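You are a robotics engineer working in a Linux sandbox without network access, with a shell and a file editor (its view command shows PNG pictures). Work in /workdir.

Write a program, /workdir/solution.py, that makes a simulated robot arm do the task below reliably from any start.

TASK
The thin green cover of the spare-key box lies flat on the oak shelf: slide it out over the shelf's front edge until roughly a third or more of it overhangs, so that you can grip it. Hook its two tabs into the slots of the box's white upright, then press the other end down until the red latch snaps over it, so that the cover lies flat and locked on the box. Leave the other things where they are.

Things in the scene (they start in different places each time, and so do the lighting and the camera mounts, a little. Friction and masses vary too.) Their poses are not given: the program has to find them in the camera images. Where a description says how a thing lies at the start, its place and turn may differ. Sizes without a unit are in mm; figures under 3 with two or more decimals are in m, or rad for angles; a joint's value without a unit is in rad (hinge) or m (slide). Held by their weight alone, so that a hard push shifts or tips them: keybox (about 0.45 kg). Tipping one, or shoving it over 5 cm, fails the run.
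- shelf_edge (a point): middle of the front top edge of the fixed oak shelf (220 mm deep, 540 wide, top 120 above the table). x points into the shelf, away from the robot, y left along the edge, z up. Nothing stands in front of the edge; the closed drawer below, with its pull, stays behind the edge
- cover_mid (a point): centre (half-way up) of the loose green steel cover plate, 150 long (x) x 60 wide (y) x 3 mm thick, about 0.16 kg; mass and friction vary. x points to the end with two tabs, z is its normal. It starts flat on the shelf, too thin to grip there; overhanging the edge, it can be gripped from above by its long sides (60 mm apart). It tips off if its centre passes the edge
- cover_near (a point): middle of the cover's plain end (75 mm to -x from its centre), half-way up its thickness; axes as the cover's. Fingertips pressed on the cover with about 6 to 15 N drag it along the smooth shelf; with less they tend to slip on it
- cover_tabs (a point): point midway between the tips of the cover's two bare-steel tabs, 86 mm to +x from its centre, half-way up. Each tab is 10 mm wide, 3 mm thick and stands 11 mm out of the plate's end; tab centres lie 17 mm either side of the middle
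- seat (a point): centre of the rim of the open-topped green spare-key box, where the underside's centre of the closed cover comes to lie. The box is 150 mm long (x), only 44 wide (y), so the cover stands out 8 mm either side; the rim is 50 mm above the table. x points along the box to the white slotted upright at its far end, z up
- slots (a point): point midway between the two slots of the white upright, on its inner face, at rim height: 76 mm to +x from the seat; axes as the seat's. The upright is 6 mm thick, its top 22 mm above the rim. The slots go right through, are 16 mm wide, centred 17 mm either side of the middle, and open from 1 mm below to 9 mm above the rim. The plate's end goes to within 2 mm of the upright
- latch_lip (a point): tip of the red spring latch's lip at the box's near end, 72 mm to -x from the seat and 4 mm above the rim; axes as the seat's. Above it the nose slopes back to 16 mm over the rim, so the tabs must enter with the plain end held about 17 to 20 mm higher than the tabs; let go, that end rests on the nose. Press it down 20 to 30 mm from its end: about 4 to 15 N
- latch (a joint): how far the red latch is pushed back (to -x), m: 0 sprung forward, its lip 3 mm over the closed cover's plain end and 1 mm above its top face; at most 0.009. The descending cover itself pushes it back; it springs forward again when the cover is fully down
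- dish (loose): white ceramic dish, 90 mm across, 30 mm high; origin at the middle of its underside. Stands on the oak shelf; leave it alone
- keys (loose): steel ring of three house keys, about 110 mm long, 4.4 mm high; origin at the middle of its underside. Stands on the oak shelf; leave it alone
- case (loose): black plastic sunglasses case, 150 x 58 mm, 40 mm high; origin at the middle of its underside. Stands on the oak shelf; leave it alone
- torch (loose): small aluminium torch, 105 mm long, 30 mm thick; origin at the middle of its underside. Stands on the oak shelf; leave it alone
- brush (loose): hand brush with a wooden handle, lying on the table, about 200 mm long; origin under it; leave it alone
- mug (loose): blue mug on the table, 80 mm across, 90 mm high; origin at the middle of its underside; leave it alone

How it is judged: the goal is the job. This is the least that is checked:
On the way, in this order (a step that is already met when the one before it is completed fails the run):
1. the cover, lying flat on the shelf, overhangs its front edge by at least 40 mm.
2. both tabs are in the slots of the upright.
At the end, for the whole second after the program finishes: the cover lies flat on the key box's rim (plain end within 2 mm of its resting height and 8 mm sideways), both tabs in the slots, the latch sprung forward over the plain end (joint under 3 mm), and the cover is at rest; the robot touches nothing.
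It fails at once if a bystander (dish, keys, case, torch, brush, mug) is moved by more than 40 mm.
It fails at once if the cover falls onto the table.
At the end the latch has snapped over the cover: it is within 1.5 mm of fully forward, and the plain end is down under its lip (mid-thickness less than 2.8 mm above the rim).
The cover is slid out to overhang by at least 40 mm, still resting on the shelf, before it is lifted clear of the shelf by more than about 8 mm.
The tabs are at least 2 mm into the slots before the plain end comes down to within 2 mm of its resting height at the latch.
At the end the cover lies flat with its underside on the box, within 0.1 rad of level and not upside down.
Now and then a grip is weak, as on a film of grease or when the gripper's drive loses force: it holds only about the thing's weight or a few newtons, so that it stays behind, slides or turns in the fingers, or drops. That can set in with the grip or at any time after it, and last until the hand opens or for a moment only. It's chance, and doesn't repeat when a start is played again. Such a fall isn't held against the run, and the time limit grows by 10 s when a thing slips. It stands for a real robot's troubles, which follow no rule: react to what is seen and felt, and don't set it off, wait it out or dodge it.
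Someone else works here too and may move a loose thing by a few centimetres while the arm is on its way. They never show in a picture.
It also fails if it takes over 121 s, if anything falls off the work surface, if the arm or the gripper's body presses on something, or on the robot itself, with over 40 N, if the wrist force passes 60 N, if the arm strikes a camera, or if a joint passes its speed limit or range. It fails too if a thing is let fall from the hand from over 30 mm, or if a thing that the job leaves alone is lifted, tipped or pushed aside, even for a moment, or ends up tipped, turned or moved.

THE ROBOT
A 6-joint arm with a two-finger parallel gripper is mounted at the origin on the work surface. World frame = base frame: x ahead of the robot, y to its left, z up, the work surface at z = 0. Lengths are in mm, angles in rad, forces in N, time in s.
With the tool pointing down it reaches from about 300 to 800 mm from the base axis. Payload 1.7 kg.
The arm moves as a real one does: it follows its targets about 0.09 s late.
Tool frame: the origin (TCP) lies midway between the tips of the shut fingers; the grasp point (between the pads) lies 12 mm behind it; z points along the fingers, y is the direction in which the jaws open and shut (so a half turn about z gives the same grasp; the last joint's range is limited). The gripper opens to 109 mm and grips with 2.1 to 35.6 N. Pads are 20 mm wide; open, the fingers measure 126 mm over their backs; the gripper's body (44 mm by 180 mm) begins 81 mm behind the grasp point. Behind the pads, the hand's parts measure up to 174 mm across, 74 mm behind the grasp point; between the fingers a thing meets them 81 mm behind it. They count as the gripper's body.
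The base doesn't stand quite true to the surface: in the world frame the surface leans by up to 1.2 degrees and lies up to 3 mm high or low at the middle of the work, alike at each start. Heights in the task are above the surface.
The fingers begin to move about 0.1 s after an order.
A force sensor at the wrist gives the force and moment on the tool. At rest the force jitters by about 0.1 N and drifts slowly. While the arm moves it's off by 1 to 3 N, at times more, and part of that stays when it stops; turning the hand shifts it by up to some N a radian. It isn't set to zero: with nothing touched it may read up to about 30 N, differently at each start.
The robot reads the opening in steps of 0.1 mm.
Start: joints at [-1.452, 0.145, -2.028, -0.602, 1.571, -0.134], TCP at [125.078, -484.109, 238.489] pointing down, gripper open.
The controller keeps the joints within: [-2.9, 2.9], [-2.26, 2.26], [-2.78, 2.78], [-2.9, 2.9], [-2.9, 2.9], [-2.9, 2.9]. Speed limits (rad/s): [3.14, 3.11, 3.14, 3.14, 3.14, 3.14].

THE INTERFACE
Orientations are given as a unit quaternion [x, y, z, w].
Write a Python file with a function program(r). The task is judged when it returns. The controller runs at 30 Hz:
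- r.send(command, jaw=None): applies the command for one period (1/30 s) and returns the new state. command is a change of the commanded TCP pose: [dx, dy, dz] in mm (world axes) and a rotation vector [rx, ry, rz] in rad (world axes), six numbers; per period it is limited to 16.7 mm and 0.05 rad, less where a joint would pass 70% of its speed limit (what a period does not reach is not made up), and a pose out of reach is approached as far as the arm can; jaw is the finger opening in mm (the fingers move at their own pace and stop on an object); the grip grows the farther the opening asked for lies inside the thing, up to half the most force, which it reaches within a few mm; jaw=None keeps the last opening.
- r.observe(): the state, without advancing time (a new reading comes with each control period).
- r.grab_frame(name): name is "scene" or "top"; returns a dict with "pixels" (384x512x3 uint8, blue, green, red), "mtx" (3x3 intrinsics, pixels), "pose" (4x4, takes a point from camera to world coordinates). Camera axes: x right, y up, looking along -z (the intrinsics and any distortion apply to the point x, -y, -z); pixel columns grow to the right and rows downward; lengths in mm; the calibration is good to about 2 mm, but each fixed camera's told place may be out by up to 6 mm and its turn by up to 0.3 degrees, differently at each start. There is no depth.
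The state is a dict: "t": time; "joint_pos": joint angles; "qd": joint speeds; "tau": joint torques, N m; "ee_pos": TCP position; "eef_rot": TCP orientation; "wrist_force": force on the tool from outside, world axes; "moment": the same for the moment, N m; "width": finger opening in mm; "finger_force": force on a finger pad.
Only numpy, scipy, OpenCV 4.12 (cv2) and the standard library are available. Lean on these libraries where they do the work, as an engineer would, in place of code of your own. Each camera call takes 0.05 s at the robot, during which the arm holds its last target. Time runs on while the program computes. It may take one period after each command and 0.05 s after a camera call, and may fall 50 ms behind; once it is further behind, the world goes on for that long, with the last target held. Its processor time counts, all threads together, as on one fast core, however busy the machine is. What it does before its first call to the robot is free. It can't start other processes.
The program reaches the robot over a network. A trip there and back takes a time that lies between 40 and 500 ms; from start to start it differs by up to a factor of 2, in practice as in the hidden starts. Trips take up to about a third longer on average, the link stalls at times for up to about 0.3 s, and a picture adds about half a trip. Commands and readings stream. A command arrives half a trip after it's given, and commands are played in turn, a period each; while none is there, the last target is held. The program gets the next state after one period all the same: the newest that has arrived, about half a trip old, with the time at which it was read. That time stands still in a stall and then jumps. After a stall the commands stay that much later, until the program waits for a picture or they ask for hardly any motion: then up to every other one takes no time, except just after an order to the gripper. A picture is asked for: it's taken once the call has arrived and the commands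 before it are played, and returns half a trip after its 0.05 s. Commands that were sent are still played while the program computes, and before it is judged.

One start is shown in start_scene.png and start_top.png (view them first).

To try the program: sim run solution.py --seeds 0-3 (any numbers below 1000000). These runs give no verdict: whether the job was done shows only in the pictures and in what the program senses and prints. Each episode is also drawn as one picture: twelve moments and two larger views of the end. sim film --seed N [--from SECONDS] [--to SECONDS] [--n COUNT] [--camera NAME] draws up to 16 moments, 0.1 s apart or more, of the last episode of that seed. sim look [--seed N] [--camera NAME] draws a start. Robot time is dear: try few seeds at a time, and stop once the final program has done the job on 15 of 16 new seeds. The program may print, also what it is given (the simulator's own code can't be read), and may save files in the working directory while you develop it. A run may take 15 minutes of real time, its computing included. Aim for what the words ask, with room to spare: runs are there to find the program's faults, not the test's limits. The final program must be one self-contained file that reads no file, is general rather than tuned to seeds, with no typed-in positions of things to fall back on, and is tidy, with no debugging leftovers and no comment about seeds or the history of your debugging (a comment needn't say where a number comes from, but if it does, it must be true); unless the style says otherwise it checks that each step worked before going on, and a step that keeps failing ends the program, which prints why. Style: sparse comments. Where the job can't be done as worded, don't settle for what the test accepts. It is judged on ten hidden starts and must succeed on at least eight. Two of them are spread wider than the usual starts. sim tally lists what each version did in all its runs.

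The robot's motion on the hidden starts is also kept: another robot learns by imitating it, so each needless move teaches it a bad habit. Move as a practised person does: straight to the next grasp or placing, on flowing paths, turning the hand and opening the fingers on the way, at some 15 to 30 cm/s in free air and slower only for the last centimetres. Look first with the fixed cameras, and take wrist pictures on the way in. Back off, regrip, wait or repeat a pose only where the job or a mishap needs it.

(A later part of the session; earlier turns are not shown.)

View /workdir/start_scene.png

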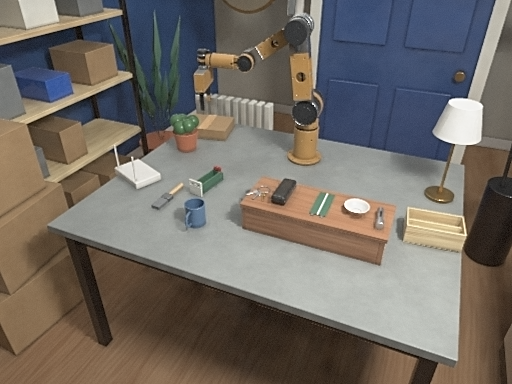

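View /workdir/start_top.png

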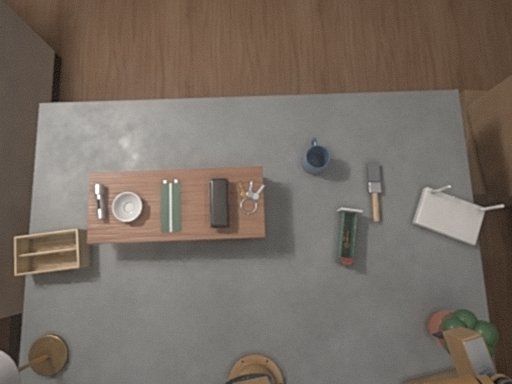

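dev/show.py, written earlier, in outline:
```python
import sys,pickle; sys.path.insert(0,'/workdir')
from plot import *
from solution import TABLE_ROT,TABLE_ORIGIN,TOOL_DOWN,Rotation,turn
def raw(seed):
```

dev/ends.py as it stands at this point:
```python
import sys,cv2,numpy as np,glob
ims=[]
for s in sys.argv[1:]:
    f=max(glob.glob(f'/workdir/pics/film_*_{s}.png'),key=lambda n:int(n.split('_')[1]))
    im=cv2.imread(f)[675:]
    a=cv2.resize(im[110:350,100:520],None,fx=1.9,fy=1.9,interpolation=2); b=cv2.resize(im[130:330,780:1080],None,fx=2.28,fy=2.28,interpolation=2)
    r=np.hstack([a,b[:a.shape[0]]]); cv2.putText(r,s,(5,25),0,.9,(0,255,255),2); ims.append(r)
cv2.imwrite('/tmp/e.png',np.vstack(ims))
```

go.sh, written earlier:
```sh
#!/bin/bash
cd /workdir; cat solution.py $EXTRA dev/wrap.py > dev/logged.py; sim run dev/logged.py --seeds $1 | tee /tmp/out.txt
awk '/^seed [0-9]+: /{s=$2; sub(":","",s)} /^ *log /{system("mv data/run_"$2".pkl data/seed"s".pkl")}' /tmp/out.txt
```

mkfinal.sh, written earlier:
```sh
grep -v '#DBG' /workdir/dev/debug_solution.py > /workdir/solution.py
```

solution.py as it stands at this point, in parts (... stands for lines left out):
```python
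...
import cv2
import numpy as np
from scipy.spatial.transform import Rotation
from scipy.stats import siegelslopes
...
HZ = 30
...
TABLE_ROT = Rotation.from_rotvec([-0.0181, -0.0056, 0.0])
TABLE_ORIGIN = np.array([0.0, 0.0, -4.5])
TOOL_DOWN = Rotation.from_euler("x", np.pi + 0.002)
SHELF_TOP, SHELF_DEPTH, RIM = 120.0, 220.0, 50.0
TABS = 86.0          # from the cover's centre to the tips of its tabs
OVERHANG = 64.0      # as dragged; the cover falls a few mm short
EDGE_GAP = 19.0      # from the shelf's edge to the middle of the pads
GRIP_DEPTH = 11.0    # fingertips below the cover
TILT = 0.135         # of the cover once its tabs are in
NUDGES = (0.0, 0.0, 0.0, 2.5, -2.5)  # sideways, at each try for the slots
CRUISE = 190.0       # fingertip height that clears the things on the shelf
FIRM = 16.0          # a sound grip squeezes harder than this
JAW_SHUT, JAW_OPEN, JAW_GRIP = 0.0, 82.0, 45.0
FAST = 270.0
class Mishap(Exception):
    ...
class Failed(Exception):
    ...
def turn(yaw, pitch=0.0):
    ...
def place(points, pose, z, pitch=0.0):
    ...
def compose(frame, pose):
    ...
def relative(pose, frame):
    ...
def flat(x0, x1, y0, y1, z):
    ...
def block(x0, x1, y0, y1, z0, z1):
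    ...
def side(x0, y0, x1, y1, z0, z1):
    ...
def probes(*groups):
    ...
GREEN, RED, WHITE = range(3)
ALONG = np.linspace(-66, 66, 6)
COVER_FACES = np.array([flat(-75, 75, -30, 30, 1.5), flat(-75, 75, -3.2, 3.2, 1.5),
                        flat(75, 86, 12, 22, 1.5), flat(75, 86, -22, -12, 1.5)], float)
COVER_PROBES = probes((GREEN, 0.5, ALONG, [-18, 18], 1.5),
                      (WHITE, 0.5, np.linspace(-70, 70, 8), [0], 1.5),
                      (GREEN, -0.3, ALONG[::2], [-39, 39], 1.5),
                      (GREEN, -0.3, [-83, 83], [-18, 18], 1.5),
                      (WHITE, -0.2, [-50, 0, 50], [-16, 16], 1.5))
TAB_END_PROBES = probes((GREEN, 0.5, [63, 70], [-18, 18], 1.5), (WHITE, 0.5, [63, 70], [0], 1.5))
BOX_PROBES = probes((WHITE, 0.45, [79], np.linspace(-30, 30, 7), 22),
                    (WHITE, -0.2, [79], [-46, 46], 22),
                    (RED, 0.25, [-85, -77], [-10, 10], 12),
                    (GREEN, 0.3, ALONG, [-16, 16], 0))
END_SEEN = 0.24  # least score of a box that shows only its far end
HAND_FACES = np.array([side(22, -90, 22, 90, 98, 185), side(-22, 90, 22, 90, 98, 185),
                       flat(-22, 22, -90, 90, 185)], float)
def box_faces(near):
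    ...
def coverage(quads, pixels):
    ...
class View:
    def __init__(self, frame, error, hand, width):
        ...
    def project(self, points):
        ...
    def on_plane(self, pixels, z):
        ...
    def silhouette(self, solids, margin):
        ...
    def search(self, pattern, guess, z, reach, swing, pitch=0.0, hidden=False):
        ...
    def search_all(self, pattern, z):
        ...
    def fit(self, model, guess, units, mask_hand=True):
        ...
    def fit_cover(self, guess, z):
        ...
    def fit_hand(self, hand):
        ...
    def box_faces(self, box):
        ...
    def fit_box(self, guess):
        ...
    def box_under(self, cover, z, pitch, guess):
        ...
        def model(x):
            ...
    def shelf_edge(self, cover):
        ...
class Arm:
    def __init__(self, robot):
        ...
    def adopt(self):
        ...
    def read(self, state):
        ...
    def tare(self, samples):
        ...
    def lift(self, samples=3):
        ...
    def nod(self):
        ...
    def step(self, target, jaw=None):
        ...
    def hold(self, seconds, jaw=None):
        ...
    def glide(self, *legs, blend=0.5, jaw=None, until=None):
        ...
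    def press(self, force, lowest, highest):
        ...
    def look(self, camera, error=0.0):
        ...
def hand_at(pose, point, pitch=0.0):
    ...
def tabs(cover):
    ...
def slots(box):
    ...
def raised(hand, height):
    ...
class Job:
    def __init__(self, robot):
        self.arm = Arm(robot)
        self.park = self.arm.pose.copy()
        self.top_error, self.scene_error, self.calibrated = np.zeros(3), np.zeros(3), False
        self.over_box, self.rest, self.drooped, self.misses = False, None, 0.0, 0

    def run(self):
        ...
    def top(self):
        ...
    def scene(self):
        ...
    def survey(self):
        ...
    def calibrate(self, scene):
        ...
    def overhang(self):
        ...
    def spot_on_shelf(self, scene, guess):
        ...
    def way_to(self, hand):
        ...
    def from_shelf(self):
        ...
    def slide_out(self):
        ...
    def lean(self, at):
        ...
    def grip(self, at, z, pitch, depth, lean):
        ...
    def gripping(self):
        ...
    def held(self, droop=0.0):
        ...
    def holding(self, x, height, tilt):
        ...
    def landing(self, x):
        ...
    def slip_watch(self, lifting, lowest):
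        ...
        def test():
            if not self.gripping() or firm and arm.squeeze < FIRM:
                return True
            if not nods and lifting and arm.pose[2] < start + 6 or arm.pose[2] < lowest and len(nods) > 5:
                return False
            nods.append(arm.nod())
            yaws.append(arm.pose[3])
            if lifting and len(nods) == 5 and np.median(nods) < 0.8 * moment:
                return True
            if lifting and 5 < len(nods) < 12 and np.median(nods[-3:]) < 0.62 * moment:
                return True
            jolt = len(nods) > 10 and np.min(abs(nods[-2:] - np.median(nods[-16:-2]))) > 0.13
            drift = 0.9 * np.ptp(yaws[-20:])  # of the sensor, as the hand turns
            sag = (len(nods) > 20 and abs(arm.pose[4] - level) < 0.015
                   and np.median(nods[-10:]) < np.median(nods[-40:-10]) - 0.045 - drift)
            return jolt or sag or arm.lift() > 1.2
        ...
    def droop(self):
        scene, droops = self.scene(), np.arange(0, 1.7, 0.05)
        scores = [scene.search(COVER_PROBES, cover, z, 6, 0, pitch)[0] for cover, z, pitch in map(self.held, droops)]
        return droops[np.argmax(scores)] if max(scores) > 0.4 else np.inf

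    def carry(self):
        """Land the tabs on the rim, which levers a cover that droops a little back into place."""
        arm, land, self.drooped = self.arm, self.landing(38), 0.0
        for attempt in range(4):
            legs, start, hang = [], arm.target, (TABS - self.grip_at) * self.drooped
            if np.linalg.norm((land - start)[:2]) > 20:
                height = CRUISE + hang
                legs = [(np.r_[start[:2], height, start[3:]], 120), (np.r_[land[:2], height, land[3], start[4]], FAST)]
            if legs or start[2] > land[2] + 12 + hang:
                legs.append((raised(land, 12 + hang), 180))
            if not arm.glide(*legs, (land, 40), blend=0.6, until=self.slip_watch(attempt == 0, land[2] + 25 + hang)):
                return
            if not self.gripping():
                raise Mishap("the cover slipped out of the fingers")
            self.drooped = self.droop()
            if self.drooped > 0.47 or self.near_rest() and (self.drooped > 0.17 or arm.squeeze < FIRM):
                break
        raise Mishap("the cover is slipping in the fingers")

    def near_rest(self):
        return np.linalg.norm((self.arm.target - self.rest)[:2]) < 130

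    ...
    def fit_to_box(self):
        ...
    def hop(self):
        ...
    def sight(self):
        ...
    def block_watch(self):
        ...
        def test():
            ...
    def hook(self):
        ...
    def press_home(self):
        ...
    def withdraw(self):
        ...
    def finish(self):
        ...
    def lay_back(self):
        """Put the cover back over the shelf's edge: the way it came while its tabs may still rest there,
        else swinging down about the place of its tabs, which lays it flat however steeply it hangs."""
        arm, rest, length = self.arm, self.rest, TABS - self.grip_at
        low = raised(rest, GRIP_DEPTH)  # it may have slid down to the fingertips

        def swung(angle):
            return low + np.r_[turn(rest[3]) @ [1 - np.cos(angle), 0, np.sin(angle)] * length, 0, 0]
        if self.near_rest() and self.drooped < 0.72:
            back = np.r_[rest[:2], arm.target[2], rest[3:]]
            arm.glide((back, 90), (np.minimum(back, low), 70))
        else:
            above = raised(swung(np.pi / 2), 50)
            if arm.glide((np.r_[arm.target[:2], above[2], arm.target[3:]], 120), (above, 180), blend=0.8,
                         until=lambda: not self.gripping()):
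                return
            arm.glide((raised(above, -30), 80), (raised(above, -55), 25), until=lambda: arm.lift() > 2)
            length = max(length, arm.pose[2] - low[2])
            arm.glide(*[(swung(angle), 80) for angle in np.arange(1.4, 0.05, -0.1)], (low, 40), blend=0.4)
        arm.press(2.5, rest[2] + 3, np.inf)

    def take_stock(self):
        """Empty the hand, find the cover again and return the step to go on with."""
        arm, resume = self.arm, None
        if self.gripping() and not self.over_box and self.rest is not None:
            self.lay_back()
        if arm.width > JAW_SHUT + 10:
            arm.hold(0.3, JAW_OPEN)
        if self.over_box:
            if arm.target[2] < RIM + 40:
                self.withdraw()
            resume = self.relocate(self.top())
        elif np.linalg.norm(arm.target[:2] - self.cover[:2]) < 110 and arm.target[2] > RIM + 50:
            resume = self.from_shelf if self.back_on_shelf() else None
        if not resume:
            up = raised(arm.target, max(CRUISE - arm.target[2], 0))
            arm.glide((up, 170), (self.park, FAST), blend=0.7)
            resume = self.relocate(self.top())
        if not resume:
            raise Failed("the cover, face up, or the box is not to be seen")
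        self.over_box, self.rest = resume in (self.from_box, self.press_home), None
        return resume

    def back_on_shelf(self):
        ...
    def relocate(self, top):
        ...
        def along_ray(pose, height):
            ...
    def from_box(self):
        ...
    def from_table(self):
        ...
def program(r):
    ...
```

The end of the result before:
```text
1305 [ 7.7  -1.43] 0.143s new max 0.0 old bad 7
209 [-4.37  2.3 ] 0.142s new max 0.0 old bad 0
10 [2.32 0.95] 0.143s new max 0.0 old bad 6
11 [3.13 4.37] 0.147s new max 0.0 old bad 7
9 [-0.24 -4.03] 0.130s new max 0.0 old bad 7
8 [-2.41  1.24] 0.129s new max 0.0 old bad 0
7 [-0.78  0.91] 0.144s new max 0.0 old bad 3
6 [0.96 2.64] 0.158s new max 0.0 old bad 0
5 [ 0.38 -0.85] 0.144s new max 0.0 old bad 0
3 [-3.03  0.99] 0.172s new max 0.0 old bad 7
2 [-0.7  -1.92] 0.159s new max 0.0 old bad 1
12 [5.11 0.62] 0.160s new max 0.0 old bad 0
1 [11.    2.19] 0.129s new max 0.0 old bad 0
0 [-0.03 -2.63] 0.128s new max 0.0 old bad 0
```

```bash
cd /workdir && python3 - <<'E'
s=open('dev/debug_solution.py').read()
def rep(a,b):
    global s
    assert s.count(a)==1,a
    s=s.replace(a,b)
rep("""        x = shifts[(colours - 0.6 * colours.mean(2, keepdims=True)).var(1).sum(1).argmin()]  # where the front is plainest
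""","""        mottle = (colours - 0.6 * colours.mean(2, keepdims=True)).var(1).sum(1)
        x = shifts[mottle.argmin()]
""")
rep("self.over_box, self.rest, self.drooped, self.misses = False, None, 0.0, 0","self.over_box, self.rest, self.misses = False, None, 0")
rep("scene, droops = self.scene(), np.arange(0, 1.7, 0.05)","scene, droops = self.scene(), np.arange(0, 0.75 if self.near_rest() else 1.7, 0.05)")
rep("arm, land, self.drooped = self.arm, self.landing(38), 0.0","arm, land, droop = self.arm, self.landing(38), 0.0")
rep("(TABS - self.grip_at) * self.drooped\n","(TABS - self.grip_at) * droop\n")
rep("""            self.drooped = self.droop()
            if self.drooped > 0.47 or self.near_rest() and (self.drooped > 0.17 or arm.squeeze < FIRM):
""","""            droop = self.droop()
            if droop > 0.47 or self.near_rest() and (droop > 0.17 or arm.squeeze < FIRM):
""")
rep("""        return np.linalg.norm((self.arm.target - self.rest)[:2]) < 130
""","""        \"\"\"Whether the tabs are still over the shelf, close to where they lay.\"\"\"
        x, y, _ = relative(self.arm.target[[0, 1, 3]], self.rest[[0, 1, 3]])
        return x > -55 and abs(y) < 130
""")
rep("        if self.near_rest() and self.drooped < 0.72:\n","        if self.near_rest():\n")
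rep("""        arm, resume = self.arm, None
        if self.gripping() and not self.over_box and self.rest is not None:
            self.lay_back()
""","""        arm, resume, squared = self.arm, None, False
        if self.gripping() and not self.over_box and self.rest is not None:
            self.lay_back()
            squared = abs(arm.width - 59.6) < 0.4
""")
rep("""            resume = self.from_shelf if self.back_on_shelf() else None
""","""            resume = self.from_shelf if self.back_on_shelf() else None
            if resume and squared:  # the pads have lined it up more truly than the camera can tell
                line = self.rest[[0, 1, 3]]
                self.cover = compose(line, [relative(self.cover, line)[0], 0, 0])
""")
open('dev/debug_solution.py','w').write(s)
E
cat > dev/badcal.py <<'E'

View.fit_hand = lambda self, hand: np.zeros(3)
E
EXTRA="dev/badcal.py" dev/go.sh 305; dev/go.sh 305
```

```text
seed 305: ran (31.17 s, 0.25 s of it while the program computed)
  peaks (forces smoothed over 0.04 s; joint_speed as a share of its limit): {'wrist_N': 15.33, 'joint_speed': 0.26}; upsets: ['keybox was moved 32 mm at 2.0 s']
  printed:
    log 63335425
    survey [568.358 269.302  -0.049] [ 392.977 -296.95    -0.071] [477.886 260.711   0.01 ] [-0.279 -6.145  2.252]
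    calib [0. 0. 0.]
    shelf look 5.3 0.87 [ 0.543 -0.231  0.01 ] -16.082200537212756
    drag 12.431098275217696 -0.04960371835726575 4.712353243940246
    shelf look 8.1 0.83 [ 5.783 -1.609  0.095] 58.216664963218044
    grip 10.1 -39.75984532562135 60.48 17.302472783485427 [-0.507  0.287 -0.587  0.001  0.001]
    droop 11.4 0.35000000000000003 0.8899357204635938
    11.4 s: the cover is slipping in the fingers
    shelf look 16.8 0.94 [0.678 8.409 0.018] 58.339544585311444
    grip 18.9 -40.43824360376759 59.598 17.798238694667816 [ 0.039 -0.042  0.084  0.    -0.   ]
    sight 23.6 0.58 0.96 [-1.88  11.732  0.021] [-14.638  28.677  -0.005] -0.41260737455154484
    sight 25.1 0.54 0.92 [-0.391 11.014  0.017] [-0.011 -0.242  0.012] -0.5076318573074197
    end 29.7 0.9370734068254629 [ 3.114  0.305 -0.001] [ 3.007 -1.056 -0.001]
    The cover is latched on the box.
seed 305 drawn, picture: /workdir/pics/film_69_305.png
1 run
seed 305: ran (23.96 s, 0.28 s of it while the program computed)
  peaks (forces smoothed over 0.04 s; joint_speed as a share of its limit): {'wrist_N': 17.03, 'joint_speed': 0.26}; upsets: ['keybox was moved 32 mm at 2.0 s']
  printed:
    log 63335425
    survey [568.358 269.302  -0.049] [ 392.977 -296.95    -0.071] [477.886 260.711   0.01 ] [-0.279 -6.145  2.252]
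    calib [-0.414  7.776  0.   ]
    shelf look 5.3 0.86 [ 0.636 -0.238  0.01 ] -16.174863724230832
    drag 12.457358022262845 -0.04959058330342867 4.711105413825724
    shelf look 8.4 0.83 [ 3.916 -2.755 -0.014] 60.084289914934196
    grip 10.4 -34.49771271671736 59.598 17.798080444335938 [-0.185 -0.209 -0.545  0.     0.001]
    droop 12.5 0.05 0.8480044035551448
    sight 16.1 0.58 0.93 [-1.07   3.562  0.017] [-14.69   28.499   0.003] -1.0080824177298098
    sight 17.8 0.49 0.94 [ 0.012  2.486 -0.   ] [0.049 0.102 0.004] -0.6735822557248277
    end 22.5 0.9418419941018025 [ 3.416  0.702 -0.006] [ 2.526 -2.017  0.012]
    The cover is latched on the box.
seed 305 drawn, picture: /workdir/pics/film_70_305.png
1 run
```

```bash
cd /workdir/dev && python3 - <<'E'
from show import *
np.set_printoptions(precision=3,suppress=True,linewidth=200)
d=load(305);t=d['t']
i=np.flatnonzero(t>10.0)[0]
F=d['H'].apply(d['Fw']-d['Fw'][i:i+5].mean(0));M=d['H'].apply(d['Mw']-d['Mw'][i:i+5].mean(0))
for k in np.flatnonzero((t>10.5)&(t<12.7)): print('%.2f'%t[k],d['p'][k].round(1),d['e'][k],F[k].round(1),round(M[k,1]+1.1*(d['e'][k,1]+.15),3),round(d['ff'][k],1),round(np.linalg.norm(d['c'][k,:3])*30))
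E
```

```text
10.53 [458.5 257.7 110. ] [-0.004 -0.149 -0.001] [ 0.   0.1 -0.4] 0.004 17.8 16
10.56 [458.5 257.7 110. ] [-0.004 -0.149 -0.001] [ 0.2  0.  -0.3] -0.002 17.8 25
10.60 [458.5 257.7 110. ] [-0.004 -0.149 -0.001] [ 0.2  0.4 -0.1] -0.002 17.8 36
10.62 [458.5 257.7 110. ] [-0.004 -0.149 -0.001] [ 0.4 -0.  -0.3] -0.003 17.8 47
10.65 [458.5 257.7 110. ] [-0.004 -0.149 -0.001] [0.1 0.1 0.1] -0.003 17.8 60
10.69 [458.5 257.7 110. ] [-0.004 -0.149 -0.001] [ 0.1 -0.  -0.2] -0.005 17.8 73
10.72 [458.5 257.7 110. ] [-0.004 -0.149 -0.001] [ 0.3  0.  -0. ] -0.007 17.8 84
10.76 [458.5 257.7 110. ] [-0.004 -0.149 -0.001] [ 0.1  0.1 -0.3] -0.003 17.8 95
10.79 [458.5 257.7 110. ] [-0.004 -0.149 -0.001] [-0.   0.1 -0.1] -0.012 17.8 104
10.82 [458.5 257.7 110.1] [-0.004 -0.149 -0.001] [-0.   0.1 -1.5] 0.091 17.8 111
10.86 [458.7 257.8 110.7] [-0.004 -0.15  -0.   ] [-0.2  0.3 -2. ] 0.098 17.8 115
10.89 [458.9 257.8 111.7] [-0.005 -0.152  0.   ] [ 0.2  0.7 -1.6] 0.068 17.8 118
10.93 [458.6 257.7 112.7] [-0.004 -0.151  0.   ] [-0.4  0.6 -1.9] 0.1 17.8 120
10.95 [458.2 257.5 113.5] [-0.005 -0.149 -0.001] [-0.3  0.8 -2. ] 0.116 17.8 120
10.99 [457.6 257.2 115.5] [-0.005 -0.147 -0.001] [ 0.1  0.6 -2.2] 0.125 17.8 120
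11.03 [457.  256.9 117.6] [-0.005 -0.146 -0.002] [-0.3  0.7 -1.6] 0.115 17.8 120
11.06 [456.6 256.6 120.3] [-0.004 -0.145 -0.002] [-0.1  0.5 -2.5] 0.139 17.8 119
11.09 [456.5 256.5 123.6] [-0.004 -0.145 -0.003] [ 0.   0.1 -2.2] 0.133 17.8 118
11.12 [456.6 256.5 127.3] [-0.005 -0.146 -0.002] [ 0.4 -0.6 -1.7] 0.109 17.8 115
11.16 [456.8 256.6 131.3] [-0.005 -0.146 -0.002] [ 0.6 -0.6 -2.4] 0.106 17.8 112
11.19 [456.9 256.7 135.4] [-0.005 -0.147 -0.002] [ 0.6 -0.2 -1.7] 0.113 17.8 110
11.22 [457.  256.8 139.6] [-0.005 -0.148 -0.001] [ 0.6 -0.  -1.7] 0.108 17.8 111
11.26 [457.1 256.9 143.8] [-0.005 -0.148 -0.001] [ 0.2 -0.2 -1.5] 0.111 17.8 118
11.29 [457.2 256.9 148. ] [-0.005 -0.148 -0.001] [ 0.6 -0.2 -1.8] 0.111 17.8 131
11.32 [457.2 256.9 151.1] [-0.005 -0.149 -0.001] [ 0.7 -0.1 -2.4] 0.112 17.8 150
11.36 [457.2 256.9 156.1] [-0.005 -0.149 -0.001] [-0.1  0.4 -1.8] 0.106 17.8 173
11.38 [457.2 256.9 159.2] [-0.005 -0.149 -0.   ] [-0.   0.4 -2.2] 0.105 17.8 196
11.43 [457.1 256.8 164.1] [-0.005 -0.149 -0.   ] [-0.6  0.7 -1.6] 0.098 17.8 218
11.46 [456.9 256.6 168. ] [-0.005 -0.15  -0.   ] [ 0.2  0.4 -2. ] 0.097 17.8 236
11.49 [456.5 256.3 171.7] [-0.005 -0.15  -0.   ] [ 0.2  0.8 -1.8] 0.091 17.8 251
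11.53 [455.9 255.6 175.2] [-0.005 -0.15   0.   ] [-0.2  0.8 -2. ] 0.145 17.8 261
11.55 [455.8 254.7 177.9] [-0.004 -0.151  0.   ] [-0.   0.6 -3. ] 0.173 17.8 267
11.59 [456.1 252.2 182.8] [-0.003 -0.155  0.001] [ 0.7  0.9 -1.5] 0.059 17.8 269
11.62 [456.  249.1 186. ] [-0.003 -0.158  0.002] [ 1.2  0.8 -1.1] 0.033 17.8 270
11.66 [455.1 244.8 188.4] [-0.003 -0.159  0.002] [ 1.1  1.3 -1.7] 0.046 17.8 270
11.68 [454.2 240.9 189.7] [-0.004 -0.159  0.002] [ 0.9  0.8 -1. ] 0.043 17.8 270
11.72 [451.7 233.1 190.5] [-0.004 -0.157  0.001] [ 0.6  0.9 -1.2] 0.051 17.8 270
11.75 [449.8 227.6 190.4] [-0.004 -0.154  0.   ] [ 0.1  0.9 -0.9] 0.059 17.8 270
11.79 [446.4 217.8 189.8] [-0.005 -0.149 -0.002] [-0.1  0.5 -2.3] 0.136 17.8 243
11.82 [444.  209.6 189.8] [-0.006 -0.148 -0.002] [-0.4  0.9 -2.5] 0.125 17.8 216
11.86 [441.9 201.1 189.8] [-0.007 -0.148 -0.002] [-0.   0.4 -2. ] 0.104 17.8 189
11.89 [439.7 192.5 189.9] [-0.009 -0.148 -0.002] [-0.5 -0.6 -1.2] 0.101 17.8 162
11.93 [437.4 183.7 189.9] [-0.01  -0.148 -0.002] [ 0.6 -0.4 -1.2] 0.113 17.8 135
11.96 [435.2 174.9 189.8] [-0.011 -0.148 -0.002] [ 0.6 -0.2 -1.5] 0.117 17.8 108
11.99 [432.9 166.1 189.8] [-0.012 -0.147 -0.002] [ 0.8  0.5 -1.6] 0.112 17.8 81
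12.02 [431.2 159.5 189.8] [-0.013 -0.147 -0.002] [ 1.3 -0.  -2.1] 0.117 17.8 54
12.06 [428.4 148.6 189.8] [-0.015 -0.147 -0.002] [ 0.3  0.  -1.3] 0.119 17.8 27
12.53 [417.3 100.7 190.7] [-0.023 -0.151 -0.   ] [ 0.4  0.5 -1.7] 0.111 17.8 0
12.56 [417.4 100.8 190.8] [-0.022 -0.151 -0.   ] [ 0.1  0.4 -1.9] 0.116 17.8 2
12.59 [417.4 100.8 190.8] [-0.022 -0.152 -0.   ] [ 0.   0.5 -1.8] 0.116 17.8 4
12.62 [417.5 100.8 190.9] [-0.022 -0.152 -0.   ] [ 0.3  0.3 -1.9] 0.118 17.8 9
12.66 [417.5 100.8 190.9] [-0.022 -0.152 -0.   ] [-0.   0.1 -1.8] 0.117 17.8 18
12.69 [417.5 100.8 191. ] [-0.022 -0.152  0.   ] [ 0.1  0.3 -1.9] 0.116 17.8 31
```

```bash
cd /workdir/dev && python3 - <<'E'
from show import *
np.set_printoptions(precision=3,suppress=True,linewidth=200)
for s in [0,1,2,3,5,8,9,10,11,209,305,1010,1209,7,6,12]:
    d=load(s);t=d['t'];u=np.r_[True,np.diff(t)>0]
    hold=(d['ff']>0.5)&(d['w']>55)&(d['p'][:,2]>116)&(abs(d['e'][:,1]+0.15)<0.12)
    idx=np.flatnonzero(hold)
    for seg in np.split(idx,np.flatnonzero(np.diff(t[idx])>0.35)+1):
        if len(seg)<25 or d['p'][seg[0],2]>135: continue
        i=seg[0]; n=d['H'].apply(d['Mw']-d['Mw'][i-30:i-25].mean(0))[seg,1]+1.1*(d['e'][seg,1]-d['e'][i,1]); y=d['e'][seg,0];a=[];b=[];j=[]
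        lev=np.median(d['e'][seg[:20],1])
        for k in range(21,len(seg)):
            q=n[:k];j.append(np.min(abs(q[-2:]-np.median(q[-16:-2]))))
            if abs(d['e'][seg[k-1],1]-lev)<0.015:
                r=np.median(q[-40:-10])-0.9*np.ptp(y[:k][-20:]);a.append(r-np.median(q[-10:]));b.append(r-np.percentile(q[-10:],80))
        print(s,'%.1f'%t[i],'median %.3f  p80 %.3f jolt %.3f'%(max(a),max(b),max(j)),'minff %.1f'%d['ff'][seg].min())
E
```

```text
0 11.5 median 0.003  p80 -0.013 jolt 0.050 minff 17.7
1 11.4 median -0.009  p80 -0.013 jolt 0.023 minff 17.8
2 11.4 median 0.030  p80 0.003 jolt 0.047 minff 17.7
3 11.4 median 0.026  p80 -0.008 jolt 0.050 minff 17.7
5 11.5 median 0.026  p80 0.008 jolt 0.042 minff 17.8
8 12.4 median 0.007  p80 -0.003 jolt 0.053 minff 17.8
9 12.0 median 0.025  p80 0.001 jolt 0.045 minff 17.8
10 11.2 median 0.022  p80 0.006 jolt 0.049 minff 17.8
11 11.9 median 0.009  p80 -0.017 jolt 0.049 minff 7.8
209 12.1 median 0.012  p80 0.007 jolt 0.075 minff 3.1
305 11.0 median 0.050  p80 0.003 jolt 0.062 minff 17.8
1010 11.2 median 0.018  p80 0.008 jolt 0.086 minff 0.9
1010 46.5 median 0.024  p80 0.001 jolt 0.062 minff 16.5
1209 12.0 median 0.015  p80 -0.000 jolt 0.133 minff 3.1
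7 11.6 median 0.009  p80 -0.003 jolt 0.067 minff 17.8
6 18.1 median 0.013  p80 -0.002 jolt 0.044 minff 17.8
```

```bash
cd /workdir && python3 - <<'E'
s=open('dev/debug_solution.py').read()
a="np.median(nods[-10:]) < np.median(nods[-40:-10]) - 0.045 - drift"
assert s.count(a)==1
open('dev/debug_solution.py','w').write(s.replace(a,"np.percentile(nods[-10:], 80) < np.median(nods[-40:-10]) - 0.03 - drift"))
E
sh dev/mkfinal.sh; python3 -m pyflakes solution.py; awk 'length>120{print FNR": "length}' solution.py; grep -n "DBG\|drooped\|seed" solution.py
sim run solution.py --seeds 400-405 | grep -v drawn && python3 dev/ends.py 400 401 402 && cp /tmp/e.png /tmp/e1.png && python3 dev/ends.py 403 404 405
```

View /tmp/e1.png

View /tmp/e.png

```text
seed 400: ran (22.47 s, 0.33 s of it while the program computed)
  peaks (forces smoothed over 0.04 s; joint_speed as a share of its limit): {'wrist_N': 17.36, 'joint_speed': 0.31}
  printed:
    The cover is latched on the box.
seed 401: ran (24.7 s, 0.33 s of it while the program computed)
  peaks (forces smoothed over 0.04 s; joint_speed as a share of its limit): {'wrist_N': 17.51, 'joint_speed': 0.28}; upsets: ['keybox was moved 19 mm at 14.5 s']
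  printed:
    The cover is latched on the box.
seed 402: ran (22.87 s, 0.28 s of it while the program computed)
  peaks (forces smoothed over 0.04 s; joint_speed as a share of its limit): {'wrist_N': 16.4, 'joint_speed': 0.3}; upsets: ['keybox was moved 20 mm at 12.8 s']
  printed:
    The cover is latched on the box.
seed 403: ran (22.69 s, 0.27 s of it while the program computed)
  peaks (forces smoothed over 0.04 s; joint_speed as a share of its limit): {'wrist_N': 15.24, 'joint_speed': 0.29}; upsets: ['keybox was moved 28 mm at 13.0 s']
  printed:
    The cover is latched on the box.
seed 404: ran (22.74 s, 0.26 s of it while the program computed)
  peaks (forces smoothed over 0.04 s; joint_speed as a share of its limit): {'wrist_N': 15.66, 'joint_speed': 0.28}; upsets: ['keybox was moved 27 mm at 13.1 s']
  printed:
    The cover is latched on the box.
seed 405: ran (27.19 s, 0.26 s of it while the program computed)
  peaks (forces smoothed over 0.04 s; joint_speed as a share of its limit): {'wrist_N': 17.37, 'joint_speed': 0.3}
  printed:
    11.5 s: the cover is slipping in the fingers
    The cover is latched on the box.
6 run
```

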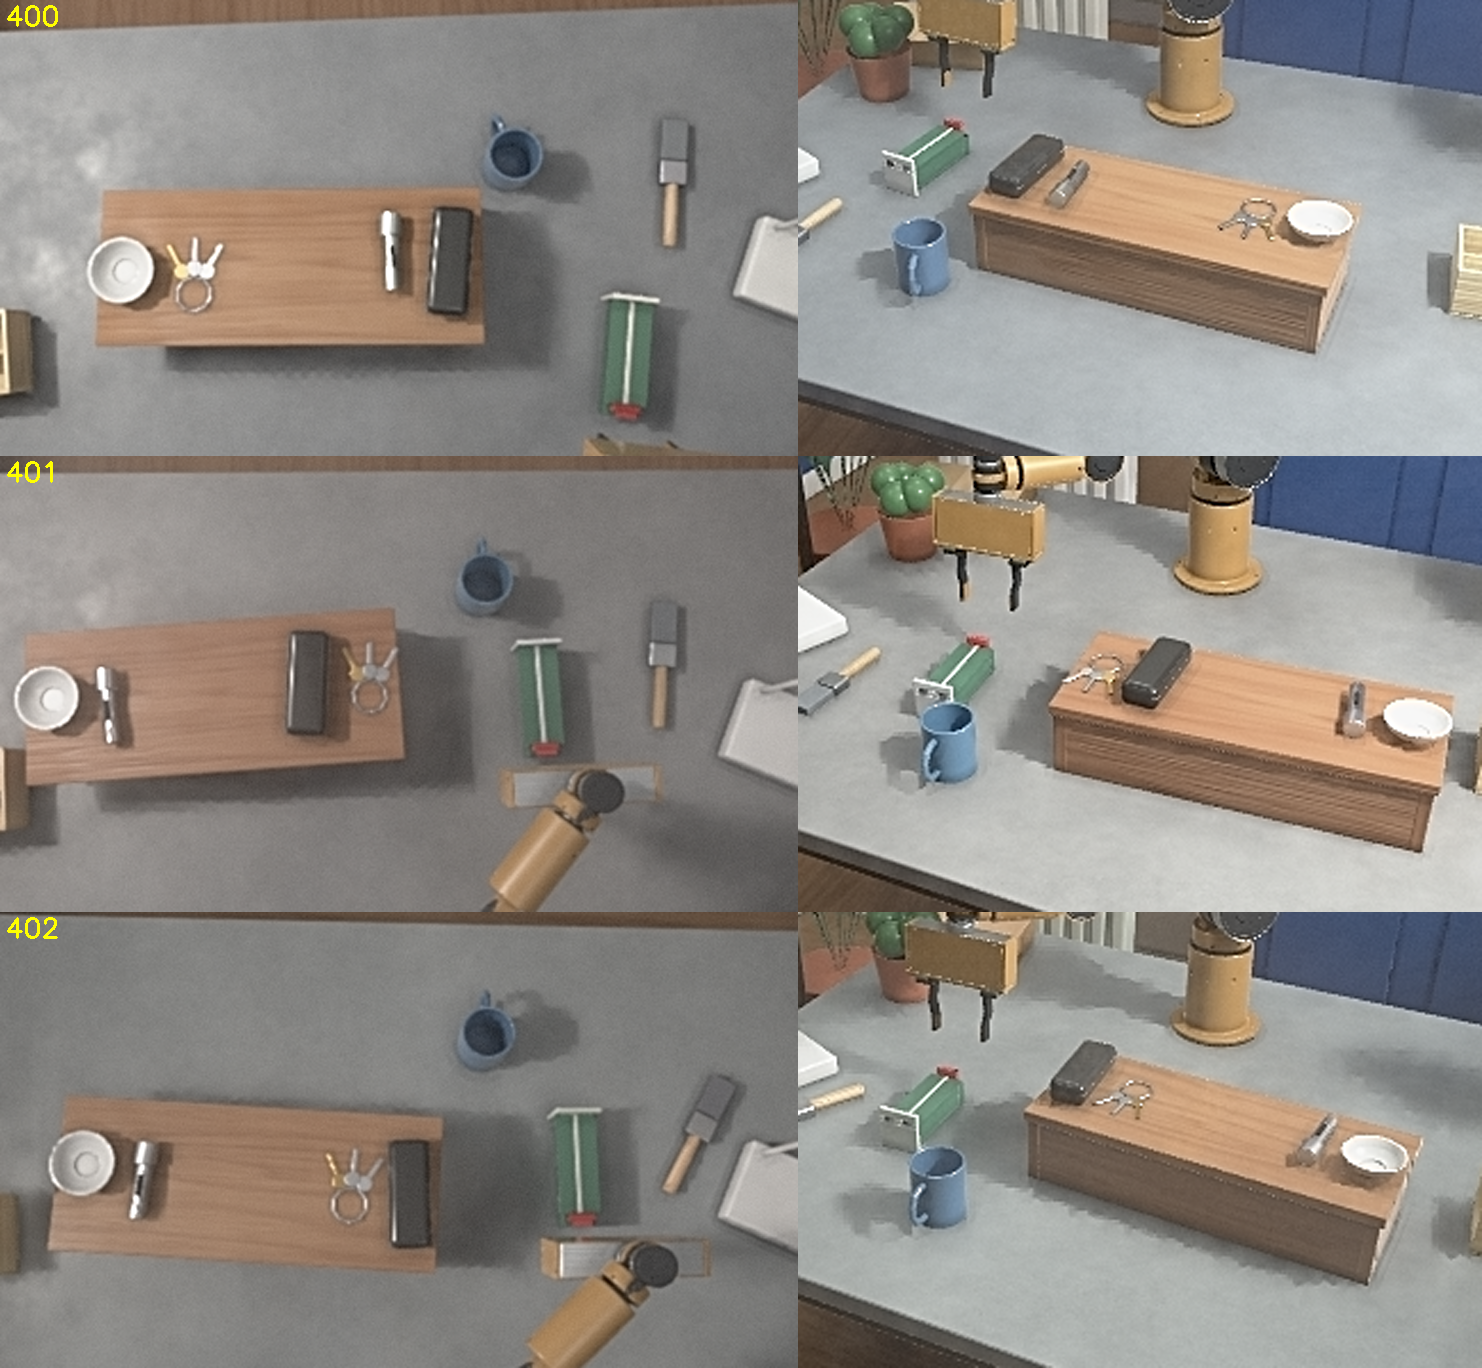

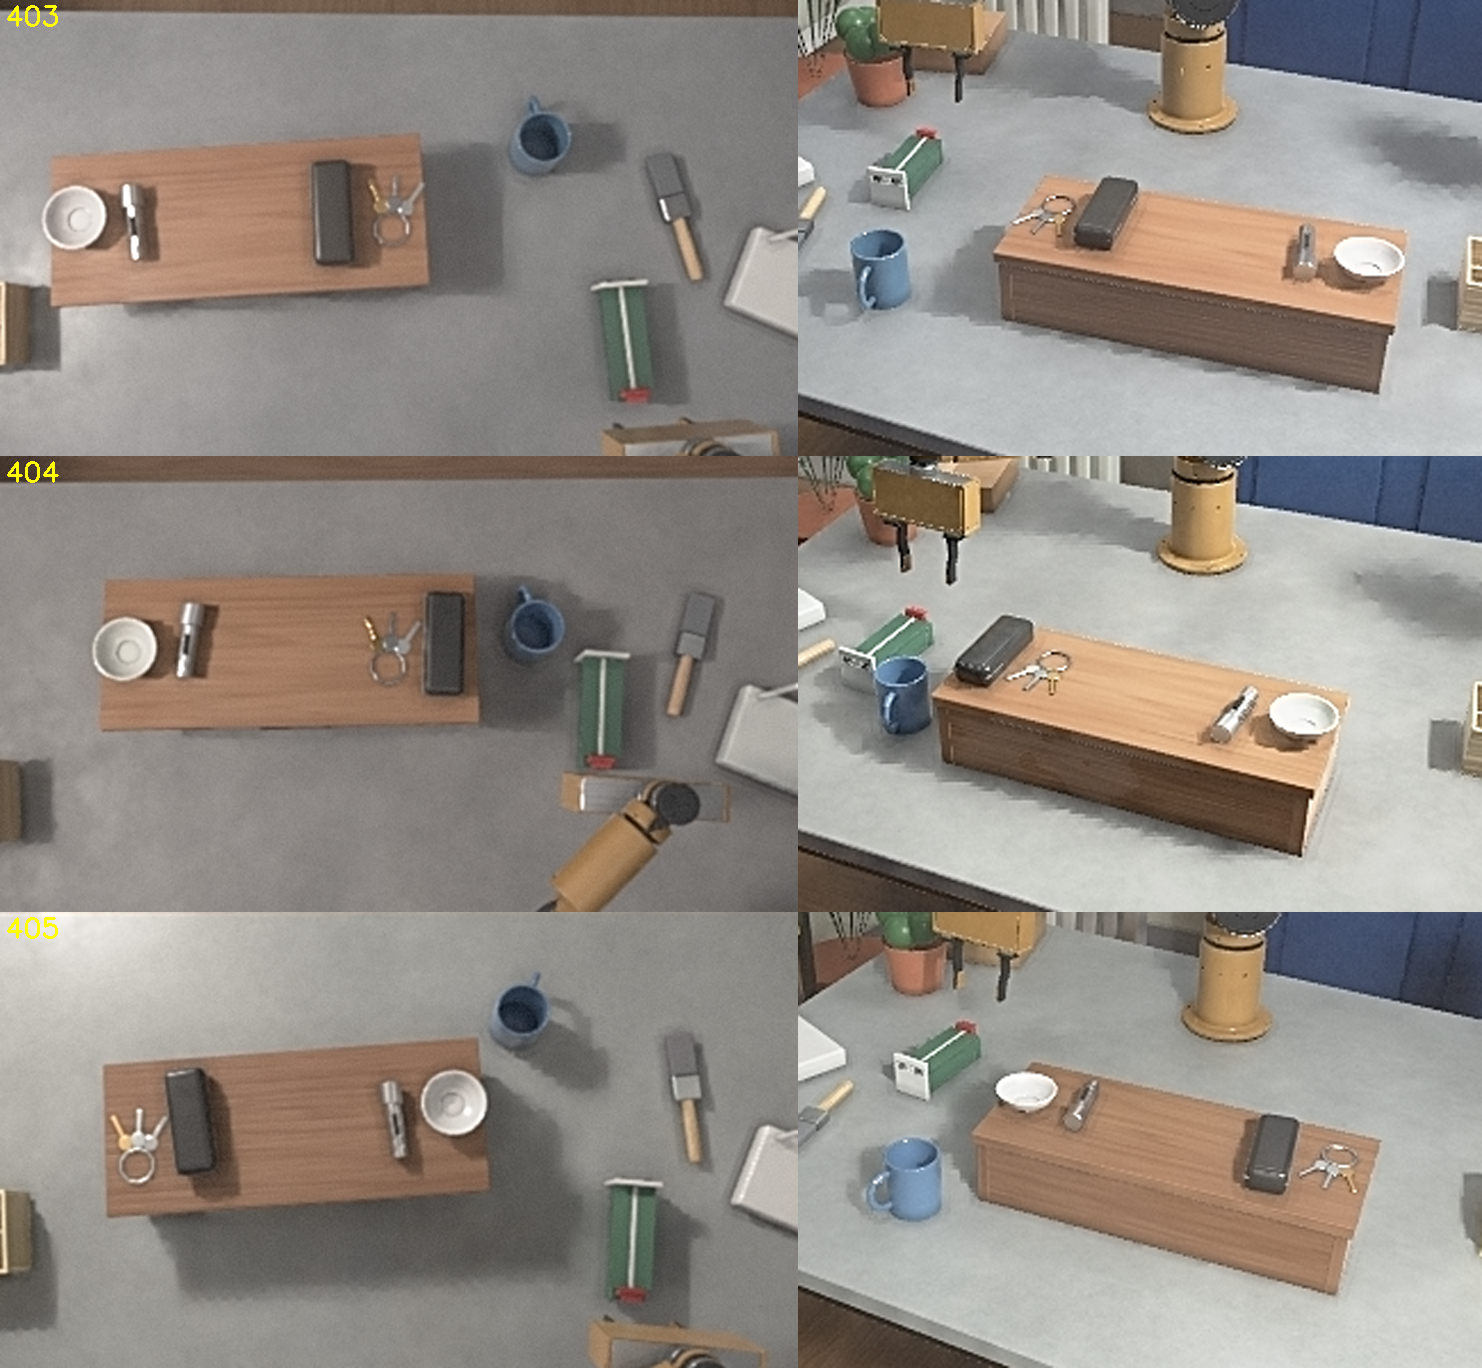

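```bash
cd /workdir && sim film --seed 405 --from 10 --to 17.5 --n 16; sim run solution.py --seeds 406-410 | grep -v drawn && python3 dev/ends.py 406 407 408 && cp /tmp/e.png /tmp/e1.png && python3 dev/ends.py 409 410; cp $(ls -t pics/part_*_405.png | head -1) /tmp/f.png
```

View /tmp/f.png

View /tmp/e1.png

View /tmp/e.png

```text
picture: /workdir/pics/part_6_405.png
seed 406: ran (21.19 s, 0.2 s of it while the program computed)
  peaks (forces smoothed over 0.04 s; joint_speed as a share of its limit): {'wrist_N': 16.61, 'joint_speed': 0.28}
  printed:
    The cover is latched on the box.
seed 407: ran (22.02 s, 0.22 s of it while the program computed)
  peaks (forces smoothed over 0.04 s; joint_speed as a share of its limit): {'wrist_N': 16.17, 'joint_speed': 0.26}
  printed:
    The cover is latched on the box.
seed 408: ran (29.16 s, 0.14 s of it while the program computed)
  peaks (forces smoothed over 0.04 s; joint_speed as a share of its limit): {'wrist_N': 17.17, 'joint_speed': 0.26}; upsets: ['keybox was moved 26 mm at 3.0 s']
  printed:
    12.3 s: the cover is slipping in the fingers
    The cover is latched on the box.
seed 409: ran (41.8 s, 0.38 s of it while the program computed)
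  peaks (forces smoothed over 0.04 s; joint_speed as a share of its limit): {'wrist_N': 18.65, 'joint_speed': 0.28}
  printed:
    19.8 s: the tabs missed the slots
    30.2 s: the cover did not come down firmly on the rim
    The cover is latched on the box.
seed 410: ran (22.82 s, 0.18 s of it while the program computed)
  peaks (forces smoothed over 0.04 s; joint_speed as a share of its limit): {'wrist_N': 16.59, 'joint_speed': 0.26}
  printed:
    The cover is latched on the box.
5 run
```

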